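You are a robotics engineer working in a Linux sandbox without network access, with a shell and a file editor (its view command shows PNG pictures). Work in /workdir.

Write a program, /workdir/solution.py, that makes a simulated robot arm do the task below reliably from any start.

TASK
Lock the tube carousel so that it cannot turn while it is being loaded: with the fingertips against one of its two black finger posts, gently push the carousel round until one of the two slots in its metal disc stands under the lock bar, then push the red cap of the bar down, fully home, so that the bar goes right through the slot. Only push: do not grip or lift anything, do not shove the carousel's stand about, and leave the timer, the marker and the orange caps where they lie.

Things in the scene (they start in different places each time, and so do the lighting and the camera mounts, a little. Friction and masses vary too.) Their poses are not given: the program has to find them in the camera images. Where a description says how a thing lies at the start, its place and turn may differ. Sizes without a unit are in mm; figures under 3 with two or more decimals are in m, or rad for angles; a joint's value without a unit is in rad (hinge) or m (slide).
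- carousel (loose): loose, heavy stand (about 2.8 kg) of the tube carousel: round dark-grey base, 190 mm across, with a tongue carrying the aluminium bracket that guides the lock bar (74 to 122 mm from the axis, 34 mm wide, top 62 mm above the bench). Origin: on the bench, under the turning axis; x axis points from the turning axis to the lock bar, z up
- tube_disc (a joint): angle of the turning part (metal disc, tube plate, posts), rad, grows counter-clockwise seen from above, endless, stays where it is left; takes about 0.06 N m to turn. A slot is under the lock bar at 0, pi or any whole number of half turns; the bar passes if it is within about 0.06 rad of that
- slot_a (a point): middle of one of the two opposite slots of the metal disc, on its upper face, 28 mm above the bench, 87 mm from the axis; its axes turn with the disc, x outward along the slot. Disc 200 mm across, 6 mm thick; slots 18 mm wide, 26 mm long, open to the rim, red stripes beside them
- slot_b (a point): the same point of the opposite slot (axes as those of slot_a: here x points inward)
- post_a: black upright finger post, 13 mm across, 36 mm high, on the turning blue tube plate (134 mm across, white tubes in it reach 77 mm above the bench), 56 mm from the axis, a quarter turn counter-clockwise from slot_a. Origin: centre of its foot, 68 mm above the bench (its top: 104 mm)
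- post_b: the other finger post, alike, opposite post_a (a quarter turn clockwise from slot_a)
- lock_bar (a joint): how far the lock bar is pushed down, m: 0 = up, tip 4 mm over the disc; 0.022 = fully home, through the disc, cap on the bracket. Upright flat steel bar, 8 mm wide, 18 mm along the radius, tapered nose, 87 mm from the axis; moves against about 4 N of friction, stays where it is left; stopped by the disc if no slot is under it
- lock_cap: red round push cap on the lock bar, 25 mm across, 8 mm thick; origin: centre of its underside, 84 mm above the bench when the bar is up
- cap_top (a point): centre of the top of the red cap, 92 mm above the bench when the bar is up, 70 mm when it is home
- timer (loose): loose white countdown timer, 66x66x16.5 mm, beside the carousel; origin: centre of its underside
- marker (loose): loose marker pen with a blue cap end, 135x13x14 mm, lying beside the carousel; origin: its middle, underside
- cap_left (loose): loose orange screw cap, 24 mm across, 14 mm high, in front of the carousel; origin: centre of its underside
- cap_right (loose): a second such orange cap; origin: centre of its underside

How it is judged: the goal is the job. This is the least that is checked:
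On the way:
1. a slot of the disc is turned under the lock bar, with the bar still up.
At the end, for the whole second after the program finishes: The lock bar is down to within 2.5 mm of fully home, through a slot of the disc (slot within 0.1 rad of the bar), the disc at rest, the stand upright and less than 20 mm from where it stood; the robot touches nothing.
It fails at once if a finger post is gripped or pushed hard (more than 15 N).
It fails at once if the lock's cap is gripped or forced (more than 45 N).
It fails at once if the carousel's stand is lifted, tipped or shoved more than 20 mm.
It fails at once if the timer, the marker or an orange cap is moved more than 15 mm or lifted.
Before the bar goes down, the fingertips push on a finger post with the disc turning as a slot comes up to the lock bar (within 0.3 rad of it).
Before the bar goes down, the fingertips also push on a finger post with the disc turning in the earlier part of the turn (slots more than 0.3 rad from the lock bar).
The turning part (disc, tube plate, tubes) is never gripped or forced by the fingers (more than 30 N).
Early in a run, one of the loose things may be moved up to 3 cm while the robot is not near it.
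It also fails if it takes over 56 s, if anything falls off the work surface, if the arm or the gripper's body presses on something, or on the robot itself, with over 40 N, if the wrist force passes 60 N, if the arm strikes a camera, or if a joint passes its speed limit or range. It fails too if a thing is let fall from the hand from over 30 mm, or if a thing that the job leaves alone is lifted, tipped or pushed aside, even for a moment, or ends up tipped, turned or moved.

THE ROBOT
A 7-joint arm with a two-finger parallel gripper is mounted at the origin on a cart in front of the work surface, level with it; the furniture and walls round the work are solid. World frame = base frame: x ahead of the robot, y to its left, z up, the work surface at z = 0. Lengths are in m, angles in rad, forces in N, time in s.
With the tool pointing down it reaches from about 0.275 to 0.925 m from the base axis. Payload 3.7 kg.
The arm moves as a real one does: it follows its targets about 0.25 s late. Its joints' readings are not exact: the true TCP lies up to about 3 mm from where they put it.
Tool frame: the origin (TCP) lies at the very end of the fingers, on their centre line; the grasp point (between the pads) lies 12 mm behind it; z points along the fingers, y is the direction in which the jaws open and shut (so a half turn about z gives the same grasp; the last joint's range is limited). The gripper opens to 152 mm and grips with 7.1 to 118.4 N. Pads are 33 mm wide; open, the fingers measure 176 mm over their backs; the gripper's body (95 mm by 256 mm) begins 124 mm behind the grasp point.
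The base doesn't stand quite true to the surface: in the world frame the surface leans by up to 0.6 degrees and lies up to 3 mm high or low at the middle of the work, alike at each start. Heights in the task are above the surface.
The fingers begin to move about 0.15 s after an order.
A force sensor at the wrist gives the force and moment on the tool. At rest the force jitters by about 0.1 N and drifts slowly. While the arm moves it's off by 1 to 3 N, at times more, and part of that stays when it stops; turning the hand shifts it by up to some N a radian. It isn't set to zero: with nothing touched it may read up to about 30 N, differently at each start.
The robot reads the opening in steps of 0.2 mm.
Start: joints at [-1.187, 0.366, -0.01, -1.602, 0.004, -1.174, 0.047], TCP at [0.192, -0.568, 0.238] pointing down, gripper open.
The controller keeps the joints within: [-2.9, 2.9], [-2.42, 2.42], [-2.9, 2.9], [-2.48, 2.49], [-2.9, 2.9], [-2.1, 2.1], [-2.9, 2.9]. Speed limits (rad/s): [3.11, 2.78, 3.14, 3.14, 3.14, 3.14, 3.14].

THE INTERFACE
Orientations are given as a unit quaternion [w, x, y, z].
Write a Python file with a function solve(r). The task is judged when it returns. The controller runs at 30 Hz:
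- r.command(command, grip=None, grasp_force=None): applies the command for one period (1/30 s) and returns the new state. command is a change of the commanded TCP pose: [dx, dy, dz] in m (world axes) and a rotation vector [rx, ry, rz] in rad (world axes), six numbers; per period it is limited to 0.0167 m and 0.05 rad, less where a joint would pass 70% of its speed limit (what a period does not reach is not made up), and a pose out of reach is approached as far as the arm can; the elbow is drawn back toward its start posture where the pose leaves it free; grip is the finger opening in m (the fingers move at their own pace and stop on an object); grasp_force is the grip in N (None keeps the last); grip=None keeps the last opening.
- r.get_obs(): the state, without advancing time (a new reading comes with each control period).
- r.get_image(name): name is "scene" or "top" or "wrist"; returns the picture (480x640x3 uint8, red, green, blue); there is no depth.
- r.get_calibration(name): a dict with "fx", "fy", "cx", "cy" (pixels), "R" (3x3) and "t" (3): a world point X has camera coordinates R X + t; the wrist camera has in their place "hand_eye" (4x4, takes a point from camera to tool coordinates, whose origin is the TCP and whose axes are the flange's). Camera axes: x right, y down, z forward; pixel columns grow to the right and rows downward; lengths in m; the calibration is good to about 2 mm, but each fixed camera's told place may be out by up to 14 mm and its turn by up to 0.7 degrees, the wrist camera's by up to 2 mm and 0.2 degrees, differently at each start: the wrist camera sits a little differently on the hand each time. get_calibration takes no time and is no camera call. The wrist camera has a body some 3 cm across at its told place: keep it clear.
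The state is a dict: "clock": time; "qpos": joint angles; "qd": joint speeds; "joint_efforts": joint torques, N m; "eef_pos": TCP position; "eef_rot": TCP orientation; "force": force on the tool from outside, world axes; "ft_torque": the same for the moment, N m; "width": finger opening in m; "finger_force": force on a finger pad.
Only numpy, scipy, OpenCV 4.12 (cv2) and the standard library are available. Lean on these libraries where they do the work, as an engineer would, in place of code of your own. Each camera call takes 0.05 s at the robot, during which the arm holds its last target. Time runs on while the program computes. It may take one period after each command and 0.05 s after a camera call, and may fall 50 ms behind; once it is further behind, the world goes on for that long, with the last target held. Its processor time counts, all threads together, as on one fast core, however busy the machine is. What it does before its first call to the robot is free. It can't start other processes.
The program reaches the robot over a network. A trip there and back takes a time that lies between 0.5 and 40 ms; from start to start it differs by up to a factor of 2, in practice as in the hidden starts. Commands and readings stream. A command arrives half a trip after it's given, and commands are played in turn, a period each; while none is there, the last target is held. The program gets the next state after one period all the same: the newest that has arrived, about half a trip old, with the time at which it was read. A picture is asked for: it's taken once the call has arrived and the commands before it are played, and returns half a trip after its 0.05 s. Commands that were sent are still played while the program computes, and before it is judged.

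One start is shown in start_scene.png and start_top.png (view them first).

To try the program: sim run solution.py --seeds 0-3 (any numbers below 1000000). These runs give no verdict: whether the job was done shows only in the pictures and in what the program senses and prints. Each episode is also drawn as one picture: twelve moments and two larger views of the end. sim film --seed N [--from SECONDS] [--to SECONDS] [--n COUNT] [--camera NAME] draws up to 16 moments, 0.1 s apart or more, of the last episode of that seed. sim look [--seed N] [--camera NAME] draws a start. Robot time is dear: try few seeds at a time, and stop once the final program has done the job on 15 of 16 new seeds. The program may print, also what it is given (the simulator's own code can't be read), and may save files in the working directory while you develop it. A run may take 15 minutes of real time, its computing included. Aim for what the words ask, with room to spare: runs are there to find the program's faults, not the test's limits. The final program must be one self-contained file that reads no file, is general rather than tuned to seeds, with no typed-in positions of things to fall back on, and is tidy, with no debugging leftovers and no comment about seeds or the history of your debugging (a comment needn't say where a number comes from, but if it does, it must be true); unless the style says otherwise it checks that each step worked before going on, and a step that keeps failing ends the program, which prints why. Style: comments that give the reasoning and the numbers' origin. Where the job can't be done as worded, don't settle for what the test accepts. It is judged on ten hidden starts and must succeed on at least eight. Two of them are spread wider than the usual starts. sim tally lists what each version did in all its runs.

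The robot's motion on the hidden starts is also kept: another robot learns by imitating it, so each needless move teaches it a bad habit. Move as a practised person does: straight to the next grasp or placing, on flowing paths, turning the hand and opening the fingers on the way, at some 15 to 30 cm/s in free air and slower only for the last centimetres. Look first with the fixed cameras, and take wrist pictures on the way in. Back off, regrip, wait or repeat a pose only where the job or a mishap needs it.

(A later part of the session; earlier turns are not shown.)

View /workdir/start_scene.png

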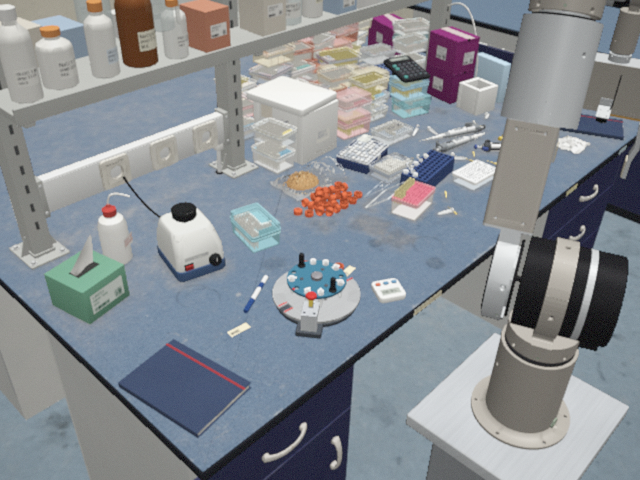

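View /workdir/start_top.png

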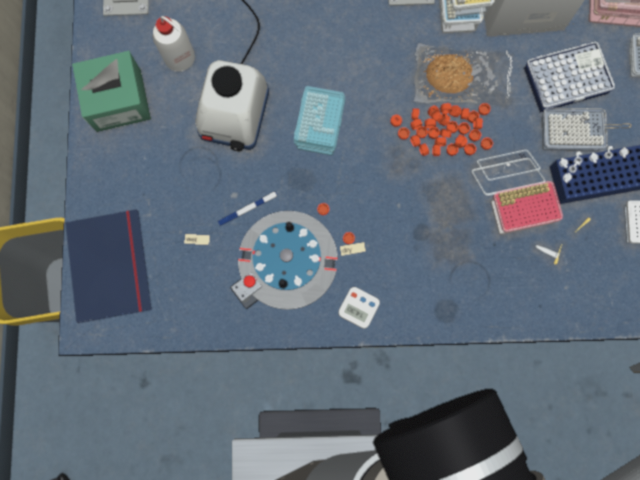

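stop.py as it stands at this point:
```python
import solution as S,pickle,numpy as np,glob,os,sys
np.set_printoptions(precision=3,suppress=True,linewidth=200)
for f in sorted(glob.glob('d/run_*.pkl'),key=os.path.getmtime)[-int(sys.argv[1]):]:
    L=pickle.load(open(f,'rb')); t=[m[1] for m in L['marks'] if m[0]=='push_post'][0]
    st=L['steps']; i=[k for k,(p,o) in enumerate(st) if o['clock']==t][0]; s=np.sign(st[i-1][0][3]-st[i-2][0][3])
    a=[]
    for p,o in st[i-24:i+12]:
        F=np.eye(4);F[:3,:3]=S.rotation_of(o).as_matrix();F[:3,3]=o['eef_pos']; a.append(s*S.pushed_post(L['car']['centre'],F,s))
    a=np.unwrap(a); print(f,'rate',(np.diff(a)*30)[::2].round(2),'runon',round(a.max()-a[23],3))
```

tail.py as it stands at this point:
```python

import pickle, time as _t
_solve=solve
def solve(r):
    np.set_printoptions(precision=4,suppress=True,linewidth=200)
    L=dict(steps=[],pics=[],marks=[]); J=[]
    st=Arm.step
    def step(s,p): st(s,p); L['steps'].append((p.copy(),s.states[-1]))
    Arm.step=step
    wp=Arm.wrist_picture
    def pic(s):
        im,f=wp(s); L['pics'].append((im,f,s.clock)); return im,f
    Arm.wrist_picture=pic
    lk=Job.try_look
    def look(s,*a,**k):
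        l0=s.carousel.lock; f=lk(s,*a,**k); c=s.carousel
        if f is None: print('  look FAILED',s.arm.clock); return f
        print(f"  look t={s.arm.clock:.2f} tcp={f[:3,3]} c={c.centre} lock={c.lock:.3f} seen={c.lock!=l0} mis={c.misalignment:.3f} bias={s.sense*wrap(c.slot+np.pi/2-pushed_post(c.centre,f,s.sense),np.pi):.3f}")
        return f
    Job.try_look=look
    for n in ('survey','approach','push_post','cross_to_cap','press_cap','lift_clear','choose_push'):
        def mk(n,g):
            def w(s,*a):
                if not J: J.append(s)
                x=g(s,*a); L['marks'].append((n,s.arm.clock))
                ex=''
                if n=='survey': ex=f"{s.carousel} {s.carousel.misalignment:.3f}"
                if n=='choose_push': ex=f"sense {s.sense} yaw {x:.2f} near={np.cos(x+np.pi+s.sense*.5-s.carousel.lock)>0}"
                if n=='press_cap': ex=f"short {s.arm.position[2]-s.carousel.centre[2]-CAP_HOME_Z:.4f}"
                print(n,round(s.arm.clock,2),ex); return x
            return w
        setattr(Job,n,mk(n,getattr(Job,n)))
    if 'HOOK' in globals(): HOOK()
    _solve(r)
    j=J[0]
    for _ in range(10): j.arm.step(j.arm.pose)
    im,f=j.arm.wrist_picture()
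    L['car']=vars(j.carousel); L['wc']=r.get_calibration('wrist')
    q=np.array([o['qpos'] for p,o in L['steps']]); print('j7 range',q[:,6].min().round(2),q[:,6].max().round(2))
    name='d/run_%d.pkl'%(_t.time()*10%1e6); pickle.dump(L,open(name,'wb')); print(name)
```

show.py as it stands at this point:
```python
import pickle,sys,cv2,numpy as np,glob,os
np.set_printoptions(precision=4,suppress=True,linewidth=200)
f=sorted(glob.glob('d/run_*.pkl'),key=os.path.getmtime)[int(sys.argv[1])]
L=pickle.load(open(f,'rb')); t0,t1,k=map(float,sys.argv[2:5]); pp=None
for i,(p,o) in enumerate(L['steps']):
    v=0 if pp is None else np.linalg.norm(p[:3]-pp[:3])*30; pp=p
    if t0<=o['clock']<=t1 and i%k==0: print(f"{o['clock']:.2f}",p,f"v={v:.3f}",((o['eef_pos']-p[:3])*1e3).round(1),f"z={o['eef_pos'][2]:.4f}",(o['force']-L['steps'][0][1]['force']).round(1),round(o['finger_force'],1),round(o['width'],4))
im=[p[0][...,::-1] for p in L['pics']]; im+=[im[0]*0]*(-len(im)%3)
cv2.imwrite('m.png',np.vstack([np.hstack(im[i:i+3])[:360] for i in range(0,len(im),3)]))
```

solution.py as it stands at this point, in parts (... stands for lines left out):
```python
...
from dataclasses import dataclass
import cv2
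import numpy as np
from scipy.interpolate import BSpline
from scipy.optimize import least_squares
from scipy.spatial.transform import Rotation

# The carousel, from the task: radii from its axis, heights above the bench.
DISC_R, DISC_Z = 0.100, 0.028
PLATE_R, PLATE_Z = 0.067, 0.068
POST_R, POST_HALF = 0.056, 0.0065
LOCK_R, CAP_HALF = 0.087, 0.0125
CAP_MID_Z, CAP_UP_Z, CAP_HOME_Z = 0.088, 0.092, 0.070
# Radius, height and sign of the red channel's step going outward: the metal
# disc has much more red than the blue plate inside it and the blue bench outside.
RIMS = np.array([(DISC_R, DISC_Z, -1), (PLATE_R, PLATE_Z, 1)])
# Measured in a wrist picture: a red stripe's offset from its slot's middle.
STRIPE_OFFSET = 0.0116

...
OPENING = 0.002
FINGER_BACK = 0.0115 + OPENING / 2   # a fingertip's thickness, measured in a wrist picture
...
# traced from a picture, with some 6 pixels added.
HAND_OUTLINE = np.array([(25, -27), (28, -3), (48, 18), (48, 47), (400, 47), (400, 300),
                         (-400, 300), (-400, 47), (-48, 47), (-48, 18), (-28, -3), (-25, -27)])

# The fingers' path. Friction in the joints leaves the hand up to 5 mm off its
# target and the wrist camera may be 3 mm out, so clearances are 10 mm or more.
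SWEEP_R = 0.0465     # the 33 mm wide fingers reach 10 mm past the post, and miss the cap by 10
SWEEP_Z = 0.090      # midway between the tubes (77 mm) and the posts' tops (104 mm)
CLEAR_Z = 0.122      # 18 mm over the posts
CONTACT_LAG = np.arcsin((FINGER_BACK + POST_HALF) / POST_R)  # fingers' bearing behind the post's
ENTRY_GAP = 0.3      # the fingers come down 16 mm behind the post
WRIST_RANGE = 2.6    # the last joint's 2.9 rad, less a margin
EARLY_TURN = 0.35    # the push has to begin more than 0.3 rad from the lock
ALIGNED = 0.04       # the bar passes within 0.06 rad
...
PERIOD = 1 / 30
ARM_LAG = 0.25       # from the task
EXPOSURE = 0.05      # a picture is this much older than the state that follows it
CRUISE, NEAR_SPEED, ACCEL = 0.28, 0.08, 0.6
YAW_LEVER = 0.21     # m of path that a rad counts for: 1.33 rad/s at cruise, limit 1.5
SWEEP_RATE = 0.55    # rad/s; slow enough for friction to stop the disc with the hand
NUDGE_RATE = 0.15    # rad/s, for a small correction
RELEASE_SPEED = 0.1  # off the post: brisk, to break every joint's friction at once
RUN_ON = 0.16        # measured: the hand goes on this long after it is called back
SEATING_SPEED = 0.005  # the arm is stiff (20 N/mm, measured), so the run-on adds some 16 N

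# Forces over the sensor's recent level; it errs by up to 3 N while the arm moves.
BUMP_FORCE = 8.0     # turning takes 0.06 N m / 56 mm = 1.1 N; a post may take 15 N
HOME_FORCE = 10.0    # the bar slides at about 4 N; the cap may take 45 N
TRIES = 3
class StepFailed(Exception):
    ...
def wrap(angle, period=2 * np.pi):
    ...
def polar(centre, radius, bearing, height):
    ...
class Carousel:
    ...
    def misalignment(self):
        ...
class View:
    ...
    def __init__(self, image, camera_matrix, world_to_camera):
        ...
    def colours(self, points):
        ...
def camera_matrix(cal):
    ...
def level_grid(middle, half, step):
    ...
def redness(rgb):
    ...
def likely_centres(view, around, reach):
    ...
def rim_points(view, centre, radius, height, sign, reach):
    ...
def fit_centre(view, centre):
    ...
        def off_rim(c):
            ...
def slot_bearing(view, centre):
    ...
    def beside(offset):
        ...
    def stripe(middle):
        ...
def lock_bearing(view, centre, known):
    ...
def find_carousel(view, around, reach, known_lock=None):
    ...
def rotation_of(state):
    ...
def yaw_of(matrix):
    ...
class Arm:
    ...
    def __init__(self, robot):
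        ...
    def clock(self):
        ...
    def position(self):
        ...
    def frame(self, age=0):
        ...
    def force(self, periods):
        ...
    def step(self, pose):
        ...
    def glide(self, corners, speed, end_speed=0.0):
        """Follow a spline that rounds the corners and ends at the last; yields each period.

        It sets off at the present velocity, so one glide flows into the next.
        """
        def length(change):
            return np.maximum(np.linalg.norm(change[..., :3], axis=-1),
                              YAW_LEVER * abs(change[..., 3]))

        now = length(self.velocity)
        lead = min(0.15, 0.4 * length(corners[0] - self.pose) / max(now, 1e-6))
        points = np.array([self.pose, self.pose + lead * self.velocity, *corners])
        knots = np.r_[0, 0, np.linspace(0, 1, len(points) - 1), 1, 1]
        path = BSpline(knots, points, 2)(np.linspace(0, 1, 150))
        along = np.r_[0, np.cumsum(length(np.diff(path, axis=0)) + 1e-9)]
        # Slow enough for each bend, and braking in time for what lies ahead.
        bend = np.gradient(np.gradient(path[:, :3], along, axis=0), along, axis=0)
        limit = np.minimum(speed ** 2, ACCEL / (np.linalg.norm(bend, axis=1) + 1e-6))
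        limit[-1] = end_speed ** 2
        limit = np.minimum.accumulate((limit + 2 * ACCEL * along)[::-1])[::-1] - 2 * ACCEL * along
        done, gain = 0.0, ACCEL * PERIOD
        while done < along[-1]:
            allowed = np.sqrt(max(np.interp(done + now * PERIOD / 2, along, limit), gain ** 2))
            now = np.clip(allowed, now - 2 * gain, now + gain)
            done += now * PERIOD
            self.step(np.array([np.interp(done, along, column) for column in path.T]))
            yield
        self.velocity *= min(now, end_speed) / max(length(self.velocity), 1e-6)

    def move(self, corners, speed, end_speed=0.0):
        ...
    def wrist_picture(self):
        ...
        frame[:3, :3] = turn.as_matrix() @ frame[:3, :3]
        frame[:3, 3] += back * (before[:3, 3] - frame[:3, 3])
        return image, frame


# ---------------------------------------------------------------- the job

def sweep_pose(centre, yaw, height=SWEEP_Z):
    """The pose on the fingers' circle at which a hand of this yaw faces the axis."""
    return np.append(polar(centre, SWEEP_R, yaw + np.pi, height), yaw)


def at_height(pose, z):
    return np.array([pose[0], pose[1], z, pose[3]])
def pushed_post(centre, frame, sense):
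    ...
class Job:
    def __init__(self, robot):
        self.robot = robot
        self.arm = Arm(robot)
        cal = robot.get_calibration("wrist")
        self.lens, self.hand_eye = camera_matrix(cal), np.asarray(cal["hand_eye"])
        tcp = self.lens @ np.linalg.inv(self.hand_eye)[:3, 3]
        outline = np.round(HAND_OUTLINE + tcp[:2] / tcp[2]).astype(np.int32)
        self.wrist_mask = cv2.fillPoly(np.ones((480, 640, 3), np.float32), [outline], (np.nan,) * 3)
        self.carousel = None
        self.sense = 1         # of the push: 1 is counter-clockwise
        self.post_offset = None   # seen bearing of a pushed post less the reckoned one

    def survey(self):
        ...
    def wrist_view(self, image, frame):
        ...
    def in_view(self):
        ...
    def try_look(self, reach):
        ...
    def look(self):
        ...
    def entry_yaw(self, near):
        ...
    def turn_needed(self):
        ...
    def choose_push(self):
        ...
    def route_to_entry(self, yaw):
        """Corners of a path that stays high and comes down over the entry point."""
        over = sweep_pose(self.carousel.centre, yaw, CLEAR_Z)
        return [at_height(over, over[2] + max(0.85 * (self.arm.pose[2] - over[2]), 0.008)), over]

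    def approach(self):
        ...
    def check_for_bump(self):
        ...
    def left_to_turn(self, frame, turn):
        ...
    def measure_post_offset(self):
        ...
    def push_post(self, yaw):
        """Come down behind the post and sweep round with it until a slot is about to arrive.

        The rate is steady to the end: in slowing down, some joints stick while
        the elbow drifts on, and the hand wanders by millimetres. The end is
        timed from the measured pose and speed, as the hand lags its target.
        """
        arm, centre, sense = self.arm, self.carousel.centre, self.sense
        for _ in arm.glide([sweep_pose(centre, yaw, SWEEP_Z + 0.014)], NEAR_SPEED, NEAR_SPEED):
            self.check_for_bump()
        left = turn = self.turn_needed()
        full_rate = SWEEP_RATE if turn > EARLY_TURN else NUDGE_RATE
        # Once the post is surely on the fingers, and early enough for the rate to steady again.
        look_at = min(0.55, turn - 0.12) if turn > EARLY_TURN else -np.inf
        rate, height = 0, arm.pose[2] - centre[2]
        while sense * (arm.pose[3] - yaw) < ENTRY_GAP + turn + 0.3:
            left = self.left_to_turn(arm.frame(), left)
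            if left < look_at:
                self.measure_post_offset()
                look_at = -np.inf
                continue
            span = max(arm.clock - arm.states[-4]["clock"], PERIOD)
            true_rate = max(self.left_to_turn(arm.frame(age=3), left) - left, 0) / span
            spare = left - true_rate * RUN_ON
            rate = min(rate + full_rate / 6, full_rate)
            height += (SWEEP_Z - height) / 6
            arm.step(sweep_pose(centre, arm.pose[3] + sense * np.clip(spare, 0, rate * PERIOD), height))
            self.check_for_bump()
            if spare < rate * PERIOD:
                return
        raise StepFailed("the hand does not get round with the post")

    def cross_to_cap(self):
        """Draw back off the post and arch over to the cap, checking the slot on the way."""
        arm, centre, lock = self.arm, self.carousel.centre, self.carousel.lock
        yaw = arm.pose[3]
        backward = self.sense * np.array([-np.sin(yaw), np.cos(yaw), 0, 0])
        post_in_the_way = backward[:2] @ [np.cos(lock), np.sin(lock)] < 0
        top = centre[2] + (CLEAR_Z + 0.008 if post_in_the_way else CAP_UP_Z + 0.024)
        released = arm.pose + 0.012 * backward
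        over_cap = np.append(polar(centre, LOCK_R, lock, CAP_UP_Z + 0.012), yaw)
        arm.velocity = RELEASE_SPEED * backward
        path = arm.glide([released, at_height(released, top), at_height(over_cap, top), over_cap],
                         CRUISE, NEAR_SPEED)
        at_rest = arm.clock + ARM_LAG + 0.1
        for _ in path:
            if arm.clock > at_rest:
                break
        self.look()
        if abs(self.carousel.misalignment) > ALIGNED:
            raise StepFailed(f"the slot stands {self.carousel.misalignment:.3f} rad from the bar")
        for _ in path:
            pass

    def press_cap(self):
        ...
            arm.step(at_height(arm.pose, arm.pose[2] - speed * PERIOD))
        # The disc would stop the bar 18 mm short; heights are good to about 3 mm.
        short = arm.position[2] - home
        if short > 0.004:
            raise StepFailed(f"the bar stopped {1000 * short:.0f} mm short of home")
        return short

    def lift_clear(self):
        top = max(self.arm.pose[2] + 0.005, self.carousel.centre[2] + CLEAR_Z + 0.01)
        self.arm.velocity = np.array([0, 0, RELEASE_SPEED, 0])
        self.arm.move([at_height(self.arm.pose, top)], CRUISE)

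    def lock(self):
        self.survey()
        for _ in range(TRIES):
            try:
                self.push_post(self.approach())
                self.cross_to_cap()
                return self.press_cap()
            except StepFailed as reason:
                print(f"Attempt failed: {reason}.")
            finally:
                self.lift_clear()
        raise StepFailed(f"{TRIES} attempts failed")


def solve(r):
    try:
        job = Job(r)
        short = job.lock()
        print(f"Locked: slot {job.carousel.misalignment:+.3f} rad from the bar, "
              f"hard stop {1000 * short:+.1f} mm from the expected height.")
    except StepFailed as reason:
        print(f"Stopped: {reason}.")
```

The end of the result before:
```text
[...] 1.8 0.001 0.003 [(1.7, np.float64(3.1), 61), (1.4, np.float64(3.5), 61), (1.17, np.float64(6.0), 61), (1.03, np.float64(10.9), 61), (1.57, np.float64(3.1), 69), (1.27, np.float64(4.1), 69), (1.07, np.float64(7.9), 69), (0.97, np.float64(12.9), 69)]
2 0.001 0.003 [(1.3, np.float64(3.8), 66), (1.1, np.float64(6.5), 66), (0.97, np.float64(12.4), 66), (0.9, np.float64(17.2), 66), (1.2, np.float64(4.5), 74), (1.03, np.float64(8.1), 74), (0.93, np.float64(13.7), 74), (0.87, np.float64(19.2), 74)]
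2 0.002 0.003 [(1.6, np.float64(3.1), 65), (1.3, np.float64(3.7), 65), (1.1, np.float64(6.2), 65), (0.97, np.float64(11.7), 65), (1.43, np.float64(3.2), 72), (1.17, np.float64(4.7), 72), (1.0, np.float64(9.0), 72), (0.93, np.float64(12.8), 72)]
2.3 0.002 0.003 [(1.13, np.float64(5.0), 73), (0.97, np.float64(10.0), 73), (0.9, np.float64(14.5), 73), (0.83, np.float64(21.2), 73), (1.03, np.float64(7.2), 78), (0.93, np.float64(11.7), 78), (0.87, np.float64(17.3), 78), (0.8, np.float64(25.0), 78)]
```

```bash
cd /workdir; python3 - <<'E'
s=open('solution.py').read()
def between(a,b,new):
    global s
    i=s.index(a); j=s.index(b,i); s=s[:i]+new+s[j:]
def rep(a,b):
    global s
    assert s.count(a)==1,a
    s=s.replace(a,b)
between('RELEASE_SPEED =','TRIES = 3','''RELEASE_SPEED = 0.12  # off the post or the cap: brisk, to break every joint's friction at once
RUN_ON = 0.13        # measured: the hand goes on this long after it is called back
SEATING_SPEED = 0.003  # the arm is stiff (up to 40 N/mm, measured), so the run-on adds 16 N

# Forces. Those at the wrist count from its recent level, and err by up to 3 N.
BUMP_FORCE = 8.0     # turning takes 0.06 N m / 56 mm = 1.1 N; a post may take 15 N
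HOME_FORCE = 10.0    # the bar slides at about 4 N; the cap may take 45 N
TOUCH_FORCE = 0.5    # on a pad, which reads 0 in free air and 2 N on the sliding bar

''')
rep('''CAP_MID_Z, CAP_UP_Z, CAP_HOME_Z = 0.088, 0.092, 0.070''','''CAP_MID_Z, CAP_TOP_Z, STROKE = 0.088, 0.092, 0.022''')
s=s.replace('CAP_UP_Z','CAP_TOP_Z')
between('''        lead = min(0.15''','''        along = ''','''        lead = min(0.3, 0.6 * length(corners[0] - self.pose) / max(now, 1e-6))
        points = np.array([self.pose, self.pose + lead * self.velocity, *corners])
        degree = min(3, len(points) - 1)
        knots = np.pad(np.linspace(0, 1, len(points) - degree + 1), degree, mode="edge")
        path = BSpline(knots, points, degree)(np.linspace(0, 1, 150))
''')
between('''        while done < along[-1]:''','    def move(','''        while along[-1] - done > end_speed * PERIOD / 2:
            allowed = np.sqrt(max(np.interp(done + now * PERIOD / 2, along, limit), gain ** 2))
            now = np.clip(allowed, now - 2 * gain, now + gain)
            done += now * PERIOD
            self.step(np.array([np.interp(done, along, column) for column in path.T]))
            yield
        self.velocity *= end_speed / max(length(self.velocity), 1e-6)

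''')
rep('''        return [at_height(over, over[2] + max(0.85 * (self.arm.pose[2] - over[2]), 0.008)), over]''',
'''        return [at_height(over, max(self.arm.pose[2] - 0.01, over[2] + 0.008)), over]''')
between('''        top = centre[2] + (CLEAR_Z''','    def lift_clear','''        top = centre[2] + (CLEAR_Z + 0.015 if post_in_the_way else CAP_TOP_Z + 0.028)
        released = at_height(arm.pose + 0.028 * backward, arm.pose[2] + 0.004)
        over_cap = np.append(polar(centre, LOCK_R, lock, CAP_TOP_Z + 0.012), yaw)
        rise = [at_height(released, top)] if post_in_the_way else []
        arm.velocity = RELEASE_SPEED * backward
        path = arm.glide([released, *rise, at_height((released + over_cap) / 2, top),
                          at_height(over_cap, top), over_cap], CRUISE, NEAR_SPEED)
        # The picture is taken once the fingers can no longer brush the post.
        pushed_from = arm.position
        for _ in path:
            if np.linalg.norm(arm.position - pushed_from) > 0.022:
                break
        self.look()
        if abs(self.carousel.misalignment) > ALIGNED:
            raise StepFailed(f"the slot stands {self.carousel.misalignment:.3f} rad from the bar")
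        for _ in path:
            pass

    def press_cap(self):
        """Press until the bar meets a hard stop, a full stroke down; returns the travel."""
        arm = self.arm
        seen_top = self.carousel.centre[2] + CAP_TOP_Z
        free = arm.force(15)[2]
        while arm.force(1)[2] - free < HOME_FORCE:
            above_home = arm.pose[2] - ((self.felt_top or seen_top) - STROKE)
            if above_home < -0.012:
                raise StepFailed("the bar met no stop")
            before = arm.position[2]
            speed = np.clip(6 * (above_home - 0.001), SEATING_SPEED, NEAR_SPEED)
            arm.step(at_height(arm.pose, arm.pose[2] - speed * PERIOD))
            # The first touch gives the cap's height to 1 mm, the camera only to 3.
            height = (before + arm.position[2]) / 2
            touching = arm.states[-1]["finger_force"] > TOUCH_FORCE
            if touching and self.felt_top is None and abs(height - seen_top) < 0.006:
                self.felt_top = height
        # The disc would stop the bar after 4 mm.
        travel = (self.felt_top or seen_top) - arm.position[2]
        if travel < STROKE - 0.0025:
            raise StepFailed(f"the bar stopped after {1000 * travel:.0f} mm")
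        return travel

''')
rep('''less the reckoned one
''','''less the reckoned one
        self.felt_top = None      # the height at which the fingers first touched the cap
''')
rep('short = job.lock()','travel = job.lock()')
rep('''f"hard stop {1000 * short:+.1f} mm from the expected height.")''','''f"bar at its stop after {1000 * travel:.1f} mm.")''')
open('solution.py','w').write(s)
t=open('tail.py').read()
t=t.replace('''f"short {s.arm.position[2]-s.carousel.centre[2]-CAP_HOME_Z:.4f}"''','''f"short {s.arm.position[2]-s.carousel.centre[2]-.07:.4f} felt {s.felt_top}"''')
open('tail.py','w').write(t)
E
cat > clr.py <<'E'
# clearances of the measured finger box, from the logs
import solution as S,pickle,numpy as np,glob,os,sys
np.set_printoptions(precision=1,suppress=True,linewidth=200)
for f in sorted(glob.glob('d/run_*.pkl'),key=os.path.getmtime)[-int(sys.argv[1]):]:
    L=pickle.load(open(f,'rb')); M={}
    for n,t in L['marks']: M.setdefault(n,t)
    c=L['car']['centre']; lock=L['car']['lock']; slot=L['car']['slot']
    def dist(o,b,r,rad,top):
        R=S.rotation_of(o).as_matrix(); q=R.T@(S.polar(c,r,b,0)*[1,1,0]-o['eef_pos']*[1,1,0])
        h=np.linalg.norm(np.maximum(abs(q[:2])-[.0165,.0125],0))-rad; v=o['eef_pos'][2]-c[2]-top
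        return 1e3*(np.hypot(h,v) if h>0 and v>0 else max(h,v)),q
    st=[o for p,o in L['steps']]
    sw=[o for o in st if M['approach']<o['clock']<=M['push_post']]
    cap=min(dist(o,lock,.087,.0125,.092)[0] for o in sw)
    z=np.array([o['eef_pos'][2]-c[2] for o in sw])*1e3
    tc=[o for o in sw if o['finger_force']>0]
    rr=np.array([np.linalg.norm((o['eef_pos']-c)[:2]) for o in tc])*1e3
    cr=[o for o in st if M['push_post']+.45<o['clock']<=M.get('cross_to_cap',0)+.3]
    post=[min(dist(o,slot+k*np.pi/2,.056,.0065,.104)[0] for k in (1,-1)) for o in cr]
    pr=[o for o in st if o['clock']==M['press_cap']][0]
    lastc=max(o['clock'] for o in st if o['finger_force']>0 and o['clock']<M['push_post']+1)
    F=np.array([o['force'] for o in st]); i0=st.index(sw[0]) if False else [i for i,o in enumerate(st) if o is sw[0]][0]
    bump=max(np.linalg.norm(F[i-1:i+1].mean(0)-np.median(F[max(0,i-29):i+1],0)) for i in range(i0,i0+len(sw)))
    print(f[-10:-4],f"cap clr {cap:.1f} | z at touch {1e3*(tc[0]['eef_pos'][2]-c[2]):.0f} zmin {z.min():.0f} | r {rr.min():.0f}-{rr.max():.0f} | padF {max(o['finger_force'] for o in sw):.1f} bump {bump:.1f} | last contact +{lastc-M['push_post']:.2f} post clr {min(post):.1f} | press off",dist(pr,lock,.087,0,0)[1][:2]*1e3,f"peak cap {2*max(o['finger_force'] for o in st):.0f}")
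E
cat solution.py tail.py > dbg.py; sim run dbg.py --seeds 3-5; python3 clr.py 6; python3 stop.py 3; python3 show.py -1 2 9 2 | cut -c1-100
```

```text
seed 3: ran (10.5 s)
  peaks (forces smoothed over 0.04 s; joint_speed as a share of its limit): {'wrist_N': 15.99, 'joint_speed': 0.17}
  printed:
    survey 0.0 Carousel(centre=array([0.4974, 0.0774, 0.    ]), lock=np.float64(-2.724284793657299), slot=np.float64(1.1213740444063567)) -0.704
    choose_push 0.0 sense -1 yaw 0.20 near=True
      look t=2.45 tcp=[ 0.392  -0.0869  0.2026] c=[0.4977 0.0909 0.0029] lock=-2.720 seen=True mis=-0.696 bias=-1.268
      look t=3.21 tcp=[0.4442 0.0688 0.1543] c=[0.4976 0.0906 0.002 ] lock=-2.720 seen=False mis=-0.700 bias=0.501
    approach 3.21 
      look t=4.88 tcp=[0.4502 0.1031 0.0898] c=[0.4982 0.0905 0.0019] lock=-2.724 seen=True mis=-0.533 bias=0.008
    push_post 5.74 
      look t=6.31 tcp=[0.4446 0.1036 0.1051] c=[0.498  0.0892 0.0028] lock=-2.720 seen=True mis=0.003 bias=0.489
    cross_to_cap 6.58 
    press_cap 8.31 short -0.0000 felt 0.09469396955747242
    lift_clear 8.81 
    Locked: slot +0.003 rad from the bar, bar at its stop after 21.9 mm.
    j7 range -0.06 1.23
    d/run_150443.pkl
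seed 4: ran (12.02 s)
  peaks (forces smoothed over 0.04 s; joint_speed as a share of its limit): {'wrist_N': 16.2, 'joint_speed': 0.2}
  printed:
    survey 0.0 Carousel(centre=array([0.4753, 0.0376, 0.    ]), lock=np.float64(-0.5355573763922984), slot=np.float64(1.261000384565903)) 1.345
    choose_push 0.0 sense 1 yaw -0.96 near=False
      look t=2.62 tcp=[ 0.4049 -0.0409  0.1935] c=[ 0.4851  0.035  -0.0003] lock=-0.524 seen=True mis=1.340 bias=-0.847
      look t=3.23 tcp=[0.4478 0.0633 0.1488] c=[ 0.4853  0.0334 -0.0012] lock=-0.522 seen=True mis=1.341 bias=0.045
    approach 3.23 
      look t=5.92 tcp=[0.438  0.0257 0.0853] c=[ 0.4843  0.0331 -0.0002] lock=-0.516 seen=True mis=0.562 bias=-0.019
    push_post 6.86 
      look t=7.49 tcp=[0.4327 0.0131 0.1074] c=[0.4844 0.033  0.0007] lock=-0.518 seen=True mis=-0.008 bias=0.332
    cross_to_cap 8.26 
    press_cap 9.82 short 0.0008 felt 0.0939412299391945
    lift_clear 10.32 
    Locked: slot -0.008 rad from the bar, bar at its stop after 22.4 mm.
    j7 range -0.8 1.26
    d/run_150453.pkl
seed 5: ran (10.57 s)
  peaks (forces smoothed over 0.04 s; joint_speed as a share of its limit): {'wrist_N': 12.79, 'joint_speed': 0.18}
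  printed:
    survey 0.0 Carousel(centre=array([0.5016, 0.1616, 0.    ]), lock=np.float64(-1.2656032032234592), slot=np.float64(2.482730860961934)) -0.607
    choose_push 0.0 sense -1 yaw 1.56 near=True
      look t=2.76 tcp=[ 0.4384 -0.0172  0.1924] c=[0.5008 0.168  0.0009] lock=-1.248 seen=True mis=-0.607 bias=0.540
      look t=3.42 tcp=[0.4929 0.1086 0.1519] c=[0.5003 0.1656 0.0006] lock=-1.248 seen=False mis=-0.602 bias=0.160
    approach 3.42 
      look t=4.94 tcp=[0.4808 0.1223 0.0923] c=[0.5009 0.1653 0.0006] lock=-1.257 seen=True mis=-0.458 bias=0.009
    push_post 5.64 
      look t=6.17 tcp=[0.4812 0.1174 0.1014] c=[0.5015 0.1648 0.0007] lock=-1.256 seen=True mis=0.014 bias=0.448
    cross_to_cap 6.43 
    press_cap 8.37 short 0.0013 felt 0.09482491929813133
    lift_clear 8.87 
    Locked: slot +0.014 rad from the bar, bar at its stop after 22.8 mm.
    j7 range -1.12 0.05
    d/run_150446.pkl
seed 3 drawn, picture: /workdir/pics/film_9_3.png
seed 4 drawn, picture: /workdir/pics/film_9_4.png
seed 5 drawn, picture: /workdir/pics/film_9_5.png
3 run
149331 cap clr 81.5 | z at touch 86 zmin 85 | r 42-46 | padF 0.9 bump 2.5 | last contact +0.30 post clr 4.4 | press off [-0.6 -0.1] peak cap 25
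149335 cap clr 0.4 | z at touch 89 zmin 86 | r 48-56 | padF 1.6 bump 3.8 | last contact +0.17 post clr 5.2 | press off [ 1.1 -0.6] peak cap 21
149340 cap clr 4.2 | z at touch 90 zmin 87 | r 45-51 | padF 1.0 bump 3.2 | last contact +0.30 post clr 4.7 | press off [0.9 1.5] peak cap 35
150443 cap clr 10.7 | z at touch 87 zmin 87 | r 47-52 | padF 1.2 bump 2.0 | last contact +0.13 post clr 20.4 | press off [0.8 0.7] peak cap 16
150446 cap clr 13.6 | z at touch 92 zmin 91 | r 47-48 | padF 1.0 bump 2.0 | last contact +0.17 post clr 23.6 | press off [ 1.4 -1. ] peak cap 13
150453 cap clr 81.3 | z at touch 88 zmin 85 | r 46-50 | padF 1.4 bump 3.0 | last contact +0.20 post clr 12.0 | press off [1.1 1. ] peak cap 17
d/run_150443.pkl rate [ 0.5   0.46  0.36  0.43  0.49  0.51  0.52  0.53  0.54  0.53  0.55  0.55  0.54  0.54 -0.08 -0.25 -0.99 -1.83] runon 0.085
d/run_150446.pkl rate [ 0.54  0.54  0.52  0.43  0.44  0.49  0.5   0.53  0.56  0.57  0.58  0.58  0.58  0.56  0.08 -0.54 -1.12 -1.75] runon 0.091
d/run_150453.pkl rate [ 0.38  0.38  0.42  0.42  0.44  0.49  0.58  0.6   0.62  0.57  0.57  0.57  0.58  0.46  0.11 -0.15 -0.63 -1.18] runon 0.091
2.02 [ 0.3729 -0.1142  0.2029 -1.0412] v=0.280 [-25.1 -67.2  11.2] z=0.2141 [-0.3  0.   0.9] 0.0 0.0
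2.09 [ 0.3797 -0.0971  0.2    -1.0335] v=0.280 [-25.1 -67.3  11.8] z=0.2119 [ 0.1 -0.7  1.1] 0.0 0.0
2.16 [ 0.3865 -0.08    0.1969 -1.0258] v=0.280 [-25.  -67.3  12.5] z=0.2095 [-0.9  0.2  0.9] 0.0 0.0
2.23 [ 0.3933 -0.0629  0.1935 -1.0181] v=0.280 [-24.7 -67.1  13.8] z=0.2074 [ 0.  -0.4  0.6] 0.0 0.0
2.29 [ 0.4001 -0.0459  0.1898 -1.0105] v=0.280 [-24.3 -66.8  15.9] z=0.2057 [ 0.4  1.  -0.2] 0.0 0.0
2.36 [ 0.4068 -0.029   0.1858 -1.0029] v=0.280 [-23.8 -66.5  18.6] z=0.2043 [ 1.1 -0.9 -0.3] 0.0 0.0
2.42 [ 0.4135 -0.0122  0.1812 -0.9954] v=0.280 [-23.4 -66.6  20.8] z=0.2020 [ 0.5 -0.9  0.2] 0.0 0.0
2.49 [ 0.4202  0.0045  0.1761 -0.9879] v=0.280 [-23.2 -66.4  22.7] z=0.1988 [ 0.2 -1.2  0.5] 0.0 0.0
2.56 [ 0.4267  0.0209  0.1702 -0.9805] v=0.280 [-23.3 -66.   24.6] z=0.1948 [ 0.7 -1.1 -0. ] 0.0 0.0
2.69 [ 0.4336  0.0362  0.165  -0.9722] v=0.253 [-19.6 -48.4  19.5] z=0.1844 [1.6 1.6 0.2] 0.0 0.0019
2.76 [ 0.4405  0.0487  0.1607 -0.9631] v=0.213 [-23.3 -47.8  18.7] z=0.1795 [0.2 0.6 1.1] 0.0 0.0019
2.83 [ 0.4466  0.0583  0.1562 -0.9546] v=0.173 [-26.7 -45.9  18.6] z=0.1748 [-0.5 -0.1  0.1] 0.0 0.0
2.89 [ 0.4513  0.0647  0.1507 -0.9479] v=0.137 [-26.6 -41.   20.1] z=0.1708 [-0.   1.3  1.1] 0.0 0.0
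2.96 [ 0.4545  0.0689  0.144  -0.9431] v=0.128 [-23.8 -33.9  22.9] z=0.1669 [0.4 2.8 0.2] 0.0 0.0019
3.02 [ 0.4567  0.0715  0.1352 -0.9399] v=0.148 [-20.2 -26.5  27.2] z=0.1624 [ 0.3  0.4 -0. ] 0.0 0.0
3.09 [ 0.4575  0.0724  0.1267 -0.9387] v=0.119 [-16.  -18.6  30.5] z=0.1572 [-0.3 -0.3 -1. ] 0.0 0.0
3.16 [ 0.4576  0.0726  0.1217 -0.9385] v=0.048 [-10.9 -10.7  29. ] z=0.1508 [1.2 1.1 1.7] 0.0 0.0019
3.29 [ 0.4577  0.0725  0.1164 -0.9385] v=0.080 [-4.2 -2.4 19. ] z=0.1354 [ 1.8  1.  -0.2] 0.0 0.0019
3.36 [ 0.4577  0.0722  0.1111 -0.9384] v=0.080 [-2.4 -1.1 18.6] z=0.1296 [1.4 0.2 0.2] 0.0 0.0019
3.42 [ 0.4578  0.0715  0.1058 -0.9385] v=0.080 [-0.3  0.3 19.6] z=0.1254 [ 2.6 -0.7 -0.5] 0.0 0.0019
3.49 [ 0.4577  0.0708  0.1008 -0.9354] v=0.072 [ 2.3  1.4 21. ] z=0.1217 [ 0.7  0.6 -0.2] 0.0 0.0019
3.56 [ 0.4572  0.0704  0.0971 -0.9202] v=0.052 [ 5.3  2.2 20.7] z=0.1178 [2.2 0.3 1.3] 0.0 0.0019
3.62 [ 0.4562  0.0696  0.0946 -0.8927] v=0.041 [ 6.2  2.5 18. ] z=0.1126 [1.1 1.  0.2] 0.0 0.0019
3.69 [ 0.4549  0.0685  0.0928 -0.856 ] v=0.035 [ 5.8  2.7 14.4] z=0.1072 [ 0.2 -0.4 -0.4] 0.0 0.0019
3.76 [ 0.4536  0.0674  0.0916 -0.8193] v=0.031 [ 5.4  3.  10.9] z=0.1025 [ 0.5  0.6 -0.2] 0.0 0.0019
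3.83 [ 0.4524  0.0662  0.0907 -0.7827] v=0.028 [5.2 3.4 8.1] z=0.0989 [ 0.5 -0.5  0. ] 0.0 0.0019
3.89 [ 0.4512  0.065   0.0901 -0.746 ] v=0.027 [5.2 3.7 6.2] z=0.0963 [ 0.2 -0.1 -1. ] 0.0 0.0019
3.96 [ 0.45    0.0637  0.0897 -0.7093] v=0.026 [5.4 4.  4.8] z=0.0945 [ 0.1 -0.6 -0.9] 0.0 0.0019
4.03 [ 0.449   0.0624  0.0894 -0.6727] v=0.026 [5.4 4.1 3.8] z=0.0932 [ 0.7 -0.4 -0.9] 0.0 0.0019
4.09 [ 0.4479  0.061   0.0892 -0.636 ] v=0.026 [5.4 4.3 3. ] z=0.0922 [ 1.  -0.3 -1. ] 0.0 0.0019
4.16 [ 0.4469  0.0596  0.0891 -0.5993] v=0.026 [5.2 4.6 2.2] z=0.0913 [ 0.2 -1.6 -0.1] 0.0 0.0019
4.22 [ 0.446   0.0582  0.089  -0.5627] v=0.026 [4.9 4.9 1.5] z=0.0905 [ 2.  -0.3 -0.2] 0.0 0.0019
4.29 [ 0.4451  0.0568  0.0889 -0.526 ] v=0.026 [4.6 5.4 0.8] z=0.0897 [ 1.  -0.6 -2. ] 0.0 0.0019
4.36 [ 0.4443  0.0553  0.0889 -0.4893] v=0.026 [4.2 5.9 0.1] z=0.0890 [ 1.   0.1 -0.5] 0.0 0.0019
4.42 [ 0.4435  0.0538  0.0888 -0.4527] v=0.026 [ 3.9  6.5 -0.5] z=0.0883 [1.8 2.2 2.5] 1.4 0.0019
4.49 [ 0.4428  0.0522  0.0888 -0.416 ] v=0.026 [ 3.8  7.2 -1. ] z=0.0878 [1.7 1.2 0.8] 0.7 0.0019
4.56 [ 0.4421  0.0506  0.0888 -0.3793] v=0.026 [ 3.6  7.9 -1.6] z=0.0873 [2.  2.1 0.2] 0.7 0.0019
4.62 [ 0.4415  0.049   0.0888 -0.3427] v=0.026 [ 3.2  8.3 -2.1] z=0.0867 [2.3 1.  1. ] 0.6 0.0019
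4.69 [ 0.441   0.0474  0.0888 -0.306 ] v=0.026 [ 2.7  8.2 -2.5] z=0.0862 [2.5 0.4 1.2] 0.6 0.0019
4.76 [ 0.4405  0.0458  0.0888 -0.2693] v=0.026 [ 2.3  8.1 -3. ] z=0.0858 [ 2.2 -0.   2.1] 0.6 0.0019
4.83 [ 0.4401  0.0441  0.0888 -0.2327] v=0.026 [ 1.9  8.  -3.4] z=0.0854 [2.5 0.8 2.5] 0.6 0.0019
4.89 [ 0.4397  0.0425  0.0888 -0.196 ] v=0.026 [ 1.6  8.1 -3.5] z=0.0853 [2.7 1.8 0.9] 0.7 0.0019
4.96 [ 0.4394  0.0408  0.0888 -0.1593] v=0.026 [ 1.3  8.2 -3.4] z=0.0853 [ 0.8  1.  -0.6] 0.6 0.0019
5.03 [ 0.4392  0.0391  0.0888 -0.1227] v=0.026 [ 1.   8.3 -3.4] z=0.0854 [ 1.5  1.6 -1.3] 0.6 0.0019
5.09 [ 0.439   0.0374  0.0888 -0.086 ] v=0.026 [ 0.6  8.3 -3.4] z=0.0854 [ 1.3  2.5 -0.9] 0.6 0.0019
5.16 [ 0.4389  0.0357  0.0888 -0.0493] v=0.026 [ 0.3  8.3 -3.4] z=0.0853 [ 1.3  1.6 -1.1] 0.6 0.0019
5.22 [ 0.4388  0.034   0.0888 -0.0127] v=0.026 [-0.   8.3 -3.5] z=0.0853 [ 1.9  0.9 -1.1] 0.5 0.0019
5.29 [0.4388 0.0323 0.0888 0.024 ] v=0.026 [-0.3  8.4 -3.5] z=0.0853 [1.  1.1 0.3] 0.5 0.0019
5.36 [0.4389 0.0306 0.0888 0.0607] v=0.026 [-0.6  8.3 -3.5] z=0.0853 [ 0.   1.5 -0.4] 0.5 0.0019
5.42 [0.4391 0.0289 0.0888 0.0973] v=0.026 [-0.9  8.3 -3.5] z=0.0853 [ 0.3  0.9 -0.4] 0.5 0.0019
5.49 [0.4392 0.0272 0.0888 0.134 ] v=0.026 [-1.2  8.3 -3.5] z=0.0853 [ 1.5  0.7 -0.7] 0.5 0.0019
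5.56 [0.4395 0.0255 0.0888 0.1707] v=0.026 [-1.5  8.2 -3.5] z=0.0853 [ 1.2  1.3 -0.3] 0.5 0.0019
5.62 [0.4398 0.0238 0.0888 0.2073] v=0.026 [-1.8  8.2 -3.5] z=0.0853 [ 1.   1.1 -0.3] 0.5 0.0019
5.69 [0.4402 0.0222 0.0888 0.244 ] v=0.026 [-2.2  8.1 -3.5] z=0.0853 [2.2 0.5 0.1] 0.6 0.0019
5.76 [0.4407 0.0205 0.0888 0.2807] v=0.026 [-2.6  8.1 -3.5] z=0.0853 [ 3.2  1.2 -0.3] 0.7 0.0019
5.83 [0.4412 0.0189 0.0888 0.3173] v=0.026 [-3.1  8.  -3.4] z=0.0853 [ 2.9  0.8 -0.1] 0.7 0.0019
5.96 [0.4417 0.0173 0.0888 0.354 ] v=0.026 [-3.7  6.3 -3.5] z=0.0853 [ 2.6  1.1 -0.4] 0.7 0.0019
6.03 [0.4423 0.0157 0.0888 0.3907] v=0.026 [-4.3  6.3 -3.4] z=0.0853 [ 3.   1.1 -0.2] 0.6 0.0019
6.09 [0.443  0.0141 0.0888 0.4273] v=0.026 [-5.   6.6 -3.4] z=0.0853 [ 3.2  1.9 -0.2] 0.7 0.0019
6.16 [0.4437 0.0126 0.0888 0.464 ] v=0.026 [-5.8  6.9 -3.4] z=0.0853 [ 3.1  1.4 -1.2] 0.7 0.0019
6.22 [0.4445 0.0111 0.0888 0.5007] v=0.026 [-6.6  7.1 -3.4] z=0.0853 [3.7 2.3 0.3] 0.7 0.0019
6.29 [0.4454 0.0096 0.0888 0.5373] v=0.026 [-7.4  7.1 -3.4] z=0.0853 [2.1 1.6 0.4] 0.7 0.0019
6.36 [0.4463 0.0082 0.0888 0.574 ] v=0.026 [-8.3  7.  -3.4] z=0.0853 [ 1.6  1.2 -0.1] 0.7 0.0019
6.42 [0.4472 0.0067 0.0888 0.6107] v=0.026 [-8.9  6.9 -3.3] z=0.0855 [ 1.   1.  -2.5] 0.6 0.0019
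6.49 [0.4482 0.0054 0.0888 0.6473] v=0.026 [-8.8  6.7 -2.8] z=0.0859 [ 1.2  1.  -1.1] 0.6 0.0019
6.56 [0.4493 0.004  0.0888 0.684 ] v=0.026 [-8.5  6.6 -2.3] z=0.0865 [ 1.7  1.3 -0.6] 0.6 0.0019
6.62 [0.4504 0.0027 0.0888 0.7207] v=0.026 [-8.1  6.5 -1.7] z=0.0870 [ 1.3  0.7 -0.3] 0.5 0.0019
6.69 [0.4515 0.0015 0.0888 0.7573] v=0.026 [-7.9  6.4 -1.6] z=0.0872 [ 1.3  0.1 -0.4] 0.5 0.0019
6.76 [0.4527 0.0003 0.0888 0.794 ] v=0.026 [-7.8  6.4 -1.6] z=0.0871 [ 0.9  1.2 -0.5] 0.5 0.0019
6.83 [ 0.454  -0.0009  0.0888  0.8307] v=0.026 [-7.6  6.3 -1.7] z=0.0871 [1.1 1.1 0.3] 0.5 0.0019
6.89 [0.451  0.0017 0.0888 0.8456] v=0.140 [-3.2  2.5 -1.8] z=0.0870 [2.2 1.2 0. ] 0.5 0.0019
6.96 [0.4441 0.0079 0.0897 0.8456] v=0.129 [ 4.6 -4.8 -2.7] z=0.0870 [ 2.3 -0.5  0.7] 0.4 0.0019
7.03 [0.4394 0.012  0.0919 0.8456] v=0.089 [ 9.6 -9.4 -4.9] z=0.0870 [1.4 2.5 0.5] 0.8 0.0019
7.09 [0.4367 0.0144 0.0958 0.8456] v=0.083 [ 12.  -12.   -8.9] z=0.0869 [ 2.3 -0.6 -0.4] 0.0 0.0019
7.16 [0.4349 0.016  0.1027 0.8456] v=0.120 [ 13.  -11.5 -15.4] z=0.0873 [ 3.6 -0.6 -1. ] 0.0 0.0019
7.22 [0.4347 0.0167 0.1122 0.8456] v=0.144 [ 10.5  -9.3 -22.8] z=0.0894 [ 3.1 -0.1 -1.1] 0.0 0.0019
7.29 [0.4368 0.0164 0.1205 0.8456] v=0.124 [  4.5  -6.4 -27. ] z=0.0935 [ 3.5  0.5 -0.5] 0.0 0.0019
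7.36 [0.4409 0.0156 0.1267 0.8456] v=0.111 [ -3.4  -3.6 -27.4] z=0.0993 [3.8 0.5 0.1] 0.0 0.0019
7.42 [0.4469 0.0143 0.1312 0.8456] v=0.118 [-14.2  -1.3 -25.6] z=0.1056 [ 0.5  1.2 -0.9] 0.0 0.0019
7.56 [0.456  0.0124 0.1343 0.8456] v=0.158 [-18.6   1.3 -14. ] z=0.1202 [3.  0.8 1.9] 0.0 0.0019
7.62 [0.4682 0.0098 0.136  0.8456] v=0.198 [-26.1   3.8 -10.6] z=0.1254 [2.8 1.  0.9] 0.0 0.0019
7.69 [0.483  0.0066 0.1367 0.8456] v=0.238 [-36.1   6.5  -6.7] z=0.1301 [2.  1.3 0.2] 0.0 0.0019
7.76 [0.5005 0.0029 0.1368 0.8456] v=0.278 [-45.6   9.3  -1.6] z=0.1353 [ 2.2 -0.6  1.1] 0.0 0.0019
7.83 [ 0.5172 -0.0007  0.1366  0.8456] v=0.246 [-51.9  12.2   2.3] z=0.1389 [ 1.9 -0.4  0.6] 0.0 0.0
7.89 [ 0.5312 -0.0037  0.1352  0.8456] v=0.206 [-53.4  14.7   5.6] z=0.1408 [3.4 1.6 0.6] 0.0 0.0019
7.96 [ 0.5422 -0.006   0.1322  0.8456] v=0.166 [-50.3  15.9   9.3] z=0.1415 [1.8 2.9 0.6] 0.0 0.0019
8.03 [ 0.5501 -0.0077  0.1277  0.8456] v=0.132 [-43.7  15.8  13.6] z=0.1413 [2.8 0.9 1.3] 0.0 0.0019
8.09 [ 0.5555 -0.0089  0.1217  0.8456] v=0.121 [-35.6  15.   18.3] z=0.1399 [ 2.9 -1.3 -0.9] 0.0 0.0
8.16 [ 0.5588 -0.0096  0.114   0.8456] v=0.131 [-27.1  13.8  23.5] z=0.1374 [ 4.5 -1.8  0.8] 0.0 0.0
8.22 [ 0.5599 -0.0098  0.1063  0.8456] v=0.105 [-18.9  11.9  27.3] z=0.1337 [5.  0.7 1.3] 0.0 0.0019
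8.29 [ 0.56   -0.0098  0.1012  0.8456] v=0.080 [-13.5   8.7  27. ] z=0.1282 [3.7 0.7 1.7] 0.0 0.0019
8.36 [ 0.56   -0.0098  0.0958  0.8456] v=0.080 [-9.7  6.  25.2] z=0.1210 [2.9 1.3 0. ] 0.0 0.0019
8.43 [ 0.56   -0.0098  0.0905  0.8456] v=0.080 [-6.3  3.9 23.2] z=0.1137 [ 1.6  0.7 -0.5] 0.0 0.0019
8.49 [ 0.56   -0.0098  0.0852  0.8456] v=0.080 [-4.   2.  22.1] z=0.1073 [ 1.8  1.4 -0.5] 0.0 0.0019
8.56 [ 0.56   -0.0098  0.0803  0.8456] v=0.065 [-1.3 -0.  21.6] z=0.1019 [ 1.5  0.2 -0.8] 0.0 0.0019
8.62 [ 0.56   -0.0098  0.0772  0.8456] v=0.042 [ 1.5 -1.9 20. ] z=0.0972 [ 2.3 -0.5 -0.4] 0.0 0.0019
8.69 [ 0.56   -0.0098  0.0752  0.8456] v=0.027 [ 3.9 -3.7 17.7] z=0.0929 [1.4 2.  3.9] 2.0 0.0019
8.76 [ 0.56   -0.0098  0.0744  0.8456] v=0.011 [ 4.1 -4.1 13.8] z=0.0882 [1.6 4.  3.3] 2.0 0.0022
8.82 [ 0.56   -0.0098  0.0739  0.8456] v=0.007 [ 3.9 -3.9 10.1] z=0.0840 [3.4 2.  3.2] 1.9 0.0019
8.89 [ 0.56   -0.0098  0.0735  0.8456] v=0.004 [ 3.7 -3.8  7.3] z=0.0808 [5.3 1.3 3.7] 1.8 0.0019
8.96 [ 0.56   -0.0098  0.0733  0.8456] v=0.003 [ 3.5 -3.7  5.4] z=0.0788 [6.8 0.5 3.6] 1.8 0.0019
```

```bash
cd /workdir; python3 - <<'E'
s=open('solution.py').read()
def rep(a,b):
    global s
    assert s.count(a)==1,a
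    s=s.replace(a,b)
rep('''SWEEP_Z = 0.090      # midway between the tubes (77 mm) and the posts' tops (104 mm)''',
'''SWEEP_Z = 0.093      # the hand runs some 3 mm low: midway from tubes (77) to post tops (104)''')
rep('''def sweep_pose(centre, yaw, height=SWEEP_Z):
''','''def sweep_pose(centre, yaw, height, radius=SWEEP_R):
''')
rep('polar(centre, SWEEP_R, yaw + np.pi, height)','polar(centre, radius, yaw + np.pi, height)')
rep('SWEEP_Z + 0.014)]','SWEEP_Z + 0.012)]')
rep('''        rate, height = 0, arm.pose[2] - centre[2]
''','''        rate, height, radius = 0, arm.pose[2] - centre[2], SWEEP_R
''')
rep('''            arm.step(sweep_pose(centre, arm.pose[3] + sense * np.clip(spare, 0, rate * PERIOD), height))
''','''            # Trim out the drift toward the cap or off the post, slowly enough for the arm's lag.
            drift = np.linalg.norm((arm.position - centre)[:2]) - SWEEP_R
            radius = np.clip(radius - 2 * drift * PERIOD, SWEEP_R - 0.006, SWEEP_R + 0.006)
            advance = sense * np.clip(spare, 0, rate * PERIOD)
            arm.step(sweep_pose(centre, arm.pose[3] + advance, height, radius))
''')
open('solution.py','w').write(s)
t=open('tail.py').read()
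t=t.replace("                ex=''\n","                ex=''\n                if n=='approach': L.setdefault('c0',s.carousel.centre.copy())\n")
open('tail.py','w').write(t)
c=open('clr.py').read()
c=c.replace("    cap=min(","    c1=c; c=L.get('c0',c)\n    cap=min(").replace("    cr=[o","    c=c1\n    cr=[o")
open('clr.py','w').write(c)
E
cat solution.py tail.py > dbg.py; sim run dbg.py --seeds 1 | grep -v drawn; python3 clr.py 1
# forced faults: first fix 45 mm out, first push overshoots by about 0.1 rad
cat solution.py tail.py > dbg.py; cat >> dbg.py <<'E'
def HOOK():
    sv=Job.survey
    def s2(s): sv(s); s.carousel.centre+=[0.03,-0.033,0]
    Job.survey=s2
    pp=Job.push_post; n=[0]
    def p2(s,y):
        global RUN_ON
        keep=RUN_ON
        if n[0]==0: RUN_ON=-0.04
        n[0]+=1; pp(s,y); RUN_ON=keep
    Job.push_post=p2
E
sim run dbg.py --seeds 6; python3 clr.py 1
# forced faults: long way round, first push stops about 0.1 rad short
cat solution.py tail.py > dbg.py; cat >> dbg.py <<'E'
def HOOK():
    cp=Job.choose_push
    def c2(s):
        global EARLY_TURN
        EARLY_TURN=1.57; y=cp(s); EARLY_TURN=0.35; return y
    Job.choose_push=c2
    pp=Job.push_post; n=[0]
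    def p2(s,y):
        global RUN_ON
        keep=RUN_ON
        if n[0]==0: RUN_ON=0.3
        n[0]+=1; pp(s,y); RUN_ON=keep
    Job.push_post=p2
E
sim run dbg.py --seeds 7; python3 clr.py 1
```

```text
seed 1: ran (11.49 s)
  peaks (forces smoothed over 0.04 s; joint_speed as a share of its limit): {'wrist_N': 15.3, 'joint_speed': 0.17}
  printed:
    survey 0.0 Carousel(centre=array([0.4987, 0.0772, 0.    ]), lock=np.float64(-2.646618696563803), slot=np.float64(1.6493361431346414)) -1.154
    choose_push 0.0 sense -1 yaw 0.72 near=True
      look t=2.46 tcp=[ 0.4069 -0.0907  0.2003] c=[0.507  0.0658 0.0014] lock=-2.643 seen=True mis=-1.164 bias=-1.375
      look t=3.12 tcp=[0.463  0.0264 0.1522] c=[0.507  0.0628 0.0003] lock=-2.643 seen=False mis=-1.160 bias=0.257
    approach 3.12 
      look t=5.59 tcp=[0.4641 0.0703 0.0916] c=[0.5084 0.0632 0.0013] lock=-2.654 seen=True mis=-0.529 bias=0.031
    push_post 6.49 
      look t=7.06 tcp=[0.4528 0.0723 0.106 ] c=[0.5093 0.0619 0.0021] lock=-2.651 seen=True mis=-0.011 bias=0.514
    cross_to_cap 7.29 
    press_cap 9.29 short 0.0006 felt 0.09564517349825014
    lift_clear 9.79 
    Locked: slot -0.011 rad from the bar, bar at its stop after 23.0 mm.
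    j7 range -0.49 1.04
    d/run_150954.pkl
1 run
150954 cap clr 4.1 | z at touch 91 zmin 91 | r 43-53 | padF 0.9 bump 4.3 | last contact +0.13 post clr 21.7 | press off [2.  0.3] peak cap 16
seed 6: ran (16.92 s)
  peaks (forces smoothed over 0.04 s; joint_speed as a share of its limit): {'wrist_N': 13.68, 'joint_speed': 0.38}
  printed:
    survey 0.0 Carousel(centre=array([0.551 , 0.0653, 0.    ]), lock=np.float64(0.22251920188411536), slot=np.float64(2.8317967113608)) 0.532
    choose_push 0.0 sense 1 yaw -2.53 near=True
      look t=2.96 tcp=[ 0.5616 -0.0242  0.1834] c=[0.5563 0.0717 0.0016] lock=0.223 seen=False mis=0.541 bias=-1.372
      look t=3.56 tcp=[0.6033 0.0803 0.1485] c=[0.5547 0.0704 0.0016] lock=0.223 seen=False mis=0.532 bias=0.662
    approach 3.56 
      look t=4.86 tcp=[0.5772 0.1117 0.0889] c=[0.5549 0.0697 0.0022] lock=0.221 seen=True mis=0.370 bias=0.002
    push_post 5.62 
      look t=6.12 tcp=[0.5846 0.1137 0.1037] c=[0.5558 0.0693 0.0029] lock=0.214 seen=True mis=-0.105 bias=0.502
    Attempt failed: the slot stands -0.105 rad from the bar.
    lift_clear 6.36 
    choose_push 6.36 sense -1 yaw -0.61 near=False
      look t=6.46 tcp=[0.6167 0.1015 0.1239] c=[0.5547 0.0694 0.0028] lock=0.214 seen=False mis=-0.105 bias=1.216
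      look t=7.66 tcp=[0.5314 0.0952 0.1313] c=[0.554  0.0698 0.0022] lock=0.219 seen=True mis=-0.104 bias=0.092
    approach 7.66 
    push_post 10.89 
      look t=11.49 tcp=[0.5112 0.097  0.1112] c=[0.5539 0.0697 0.0027] lock=0.215 seen=True mis=-0.021 bias=0.369
    cross_to_cap 12.29 
    press_cap 14.69 short -0.0016 felt 0.09456360941590838
    lift_clear 15.22 
    Locked: slot -0.021 rad from the bar, bar at its stop after 23.5 mm.
    j7 range 0.05 2.77
    d/run_151102.pkl
seed 6 drawn, picture: /workdir/pics/film_11_6.png
1 run
151102 cap clr 18.4 | z at touch 91 zmin 87 | r 47-47 | padF 0.9 bump 2.9 | last contact +0.13 post clr -1.1 | press off [-0.1  0.2] peak cap 14
seed 7: ran (17.88 s)
  peaks (forces smoothed over 0.04 s; joint_speed as a share of its limit): {'wrist_N': 14.46, 'joint_speed': 0.21}
  printed:
    survey 0.0 Carousel(centre=array([0.5695, 0.1685, 0.    ]), lock=np.float64(-2.804416803649594), slot=np.float64(1.4791665410651942)) -1.142
    choose_push 0.0 sense 1 yaw -0.74 near=True
      look t=2.89 tcp=[0.4507 0.0186 0.1985] c=[0.5721 0.1748 0.0007] lock=-2.812 seen=True mis=-1.150 bias=-0.800
      look t=3.72 tcp=[0.5268 0.1922 0.1556] c=[0.5715 0.1718 0.0011] lock=-2.807 seen=True mis=-1.140 bias=-0.009
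    approach 3.72 
      look t=7.64 tcp=[0.547  0.1333 0.0925] c=[0.5703 0.1707 0.0011] lock=-2.805 seen=True mis=0.567 bias=-0.032
    push_post 8.38 
      look t=8.91 tcp=[0.5384 0.1269 0.1036] c=[0.5695 0.1707 0.0018] lock=-2.802 seen=True mis=0.095 bias=0.454
    Attempt failed: the slot stands 0.095 rad from the bar.
    lift_clear 9.14 
    choose_push 9.14 sense 1 yaw 1.17 near=True
      look t=9.24 tcp=[0.5065 0.137  0.1261] c=[0.5703 0.1703 0.0012] lock=-2.802 seen=False mis=0.095 bias=1.170
      look t=10.00 tcp=[0.5386 0.1297 0.134 ] c=[0.5703 0.1704 0.001 ] lock=-2.804 seen=True mis=0.093 bias=0.528
    approach 10.0 
    push_post 13.27 
      look t=13.76 tcp=[0.5444 0.1222 0.1004] c=[0.5705 0.1703 0.001 ] lock=-2.802 seen=True mis=0.012 bias=0.450
    cross_to_cap 14.06 
    press_cap 15.69 short 0.0014 felt 0.09479500386382471
    lift_clear 16.19 
    Locked: slot +0.012 rad from the bar, bar at its stop after 22.4 mm.
    j7 range -1.31 1.29
    d/run_151261.pkl
seed 7 drawn, picture: /workdir/pics/film_12_7.png
1 run
151261 cap clr 9.2 | z at touch 89 zmin 89 | r 45-50 | padF 0.8 bump 2.9 | last contact +0.23 post clr -1.8 | press off [0.5 1.1] peak cap 15
```

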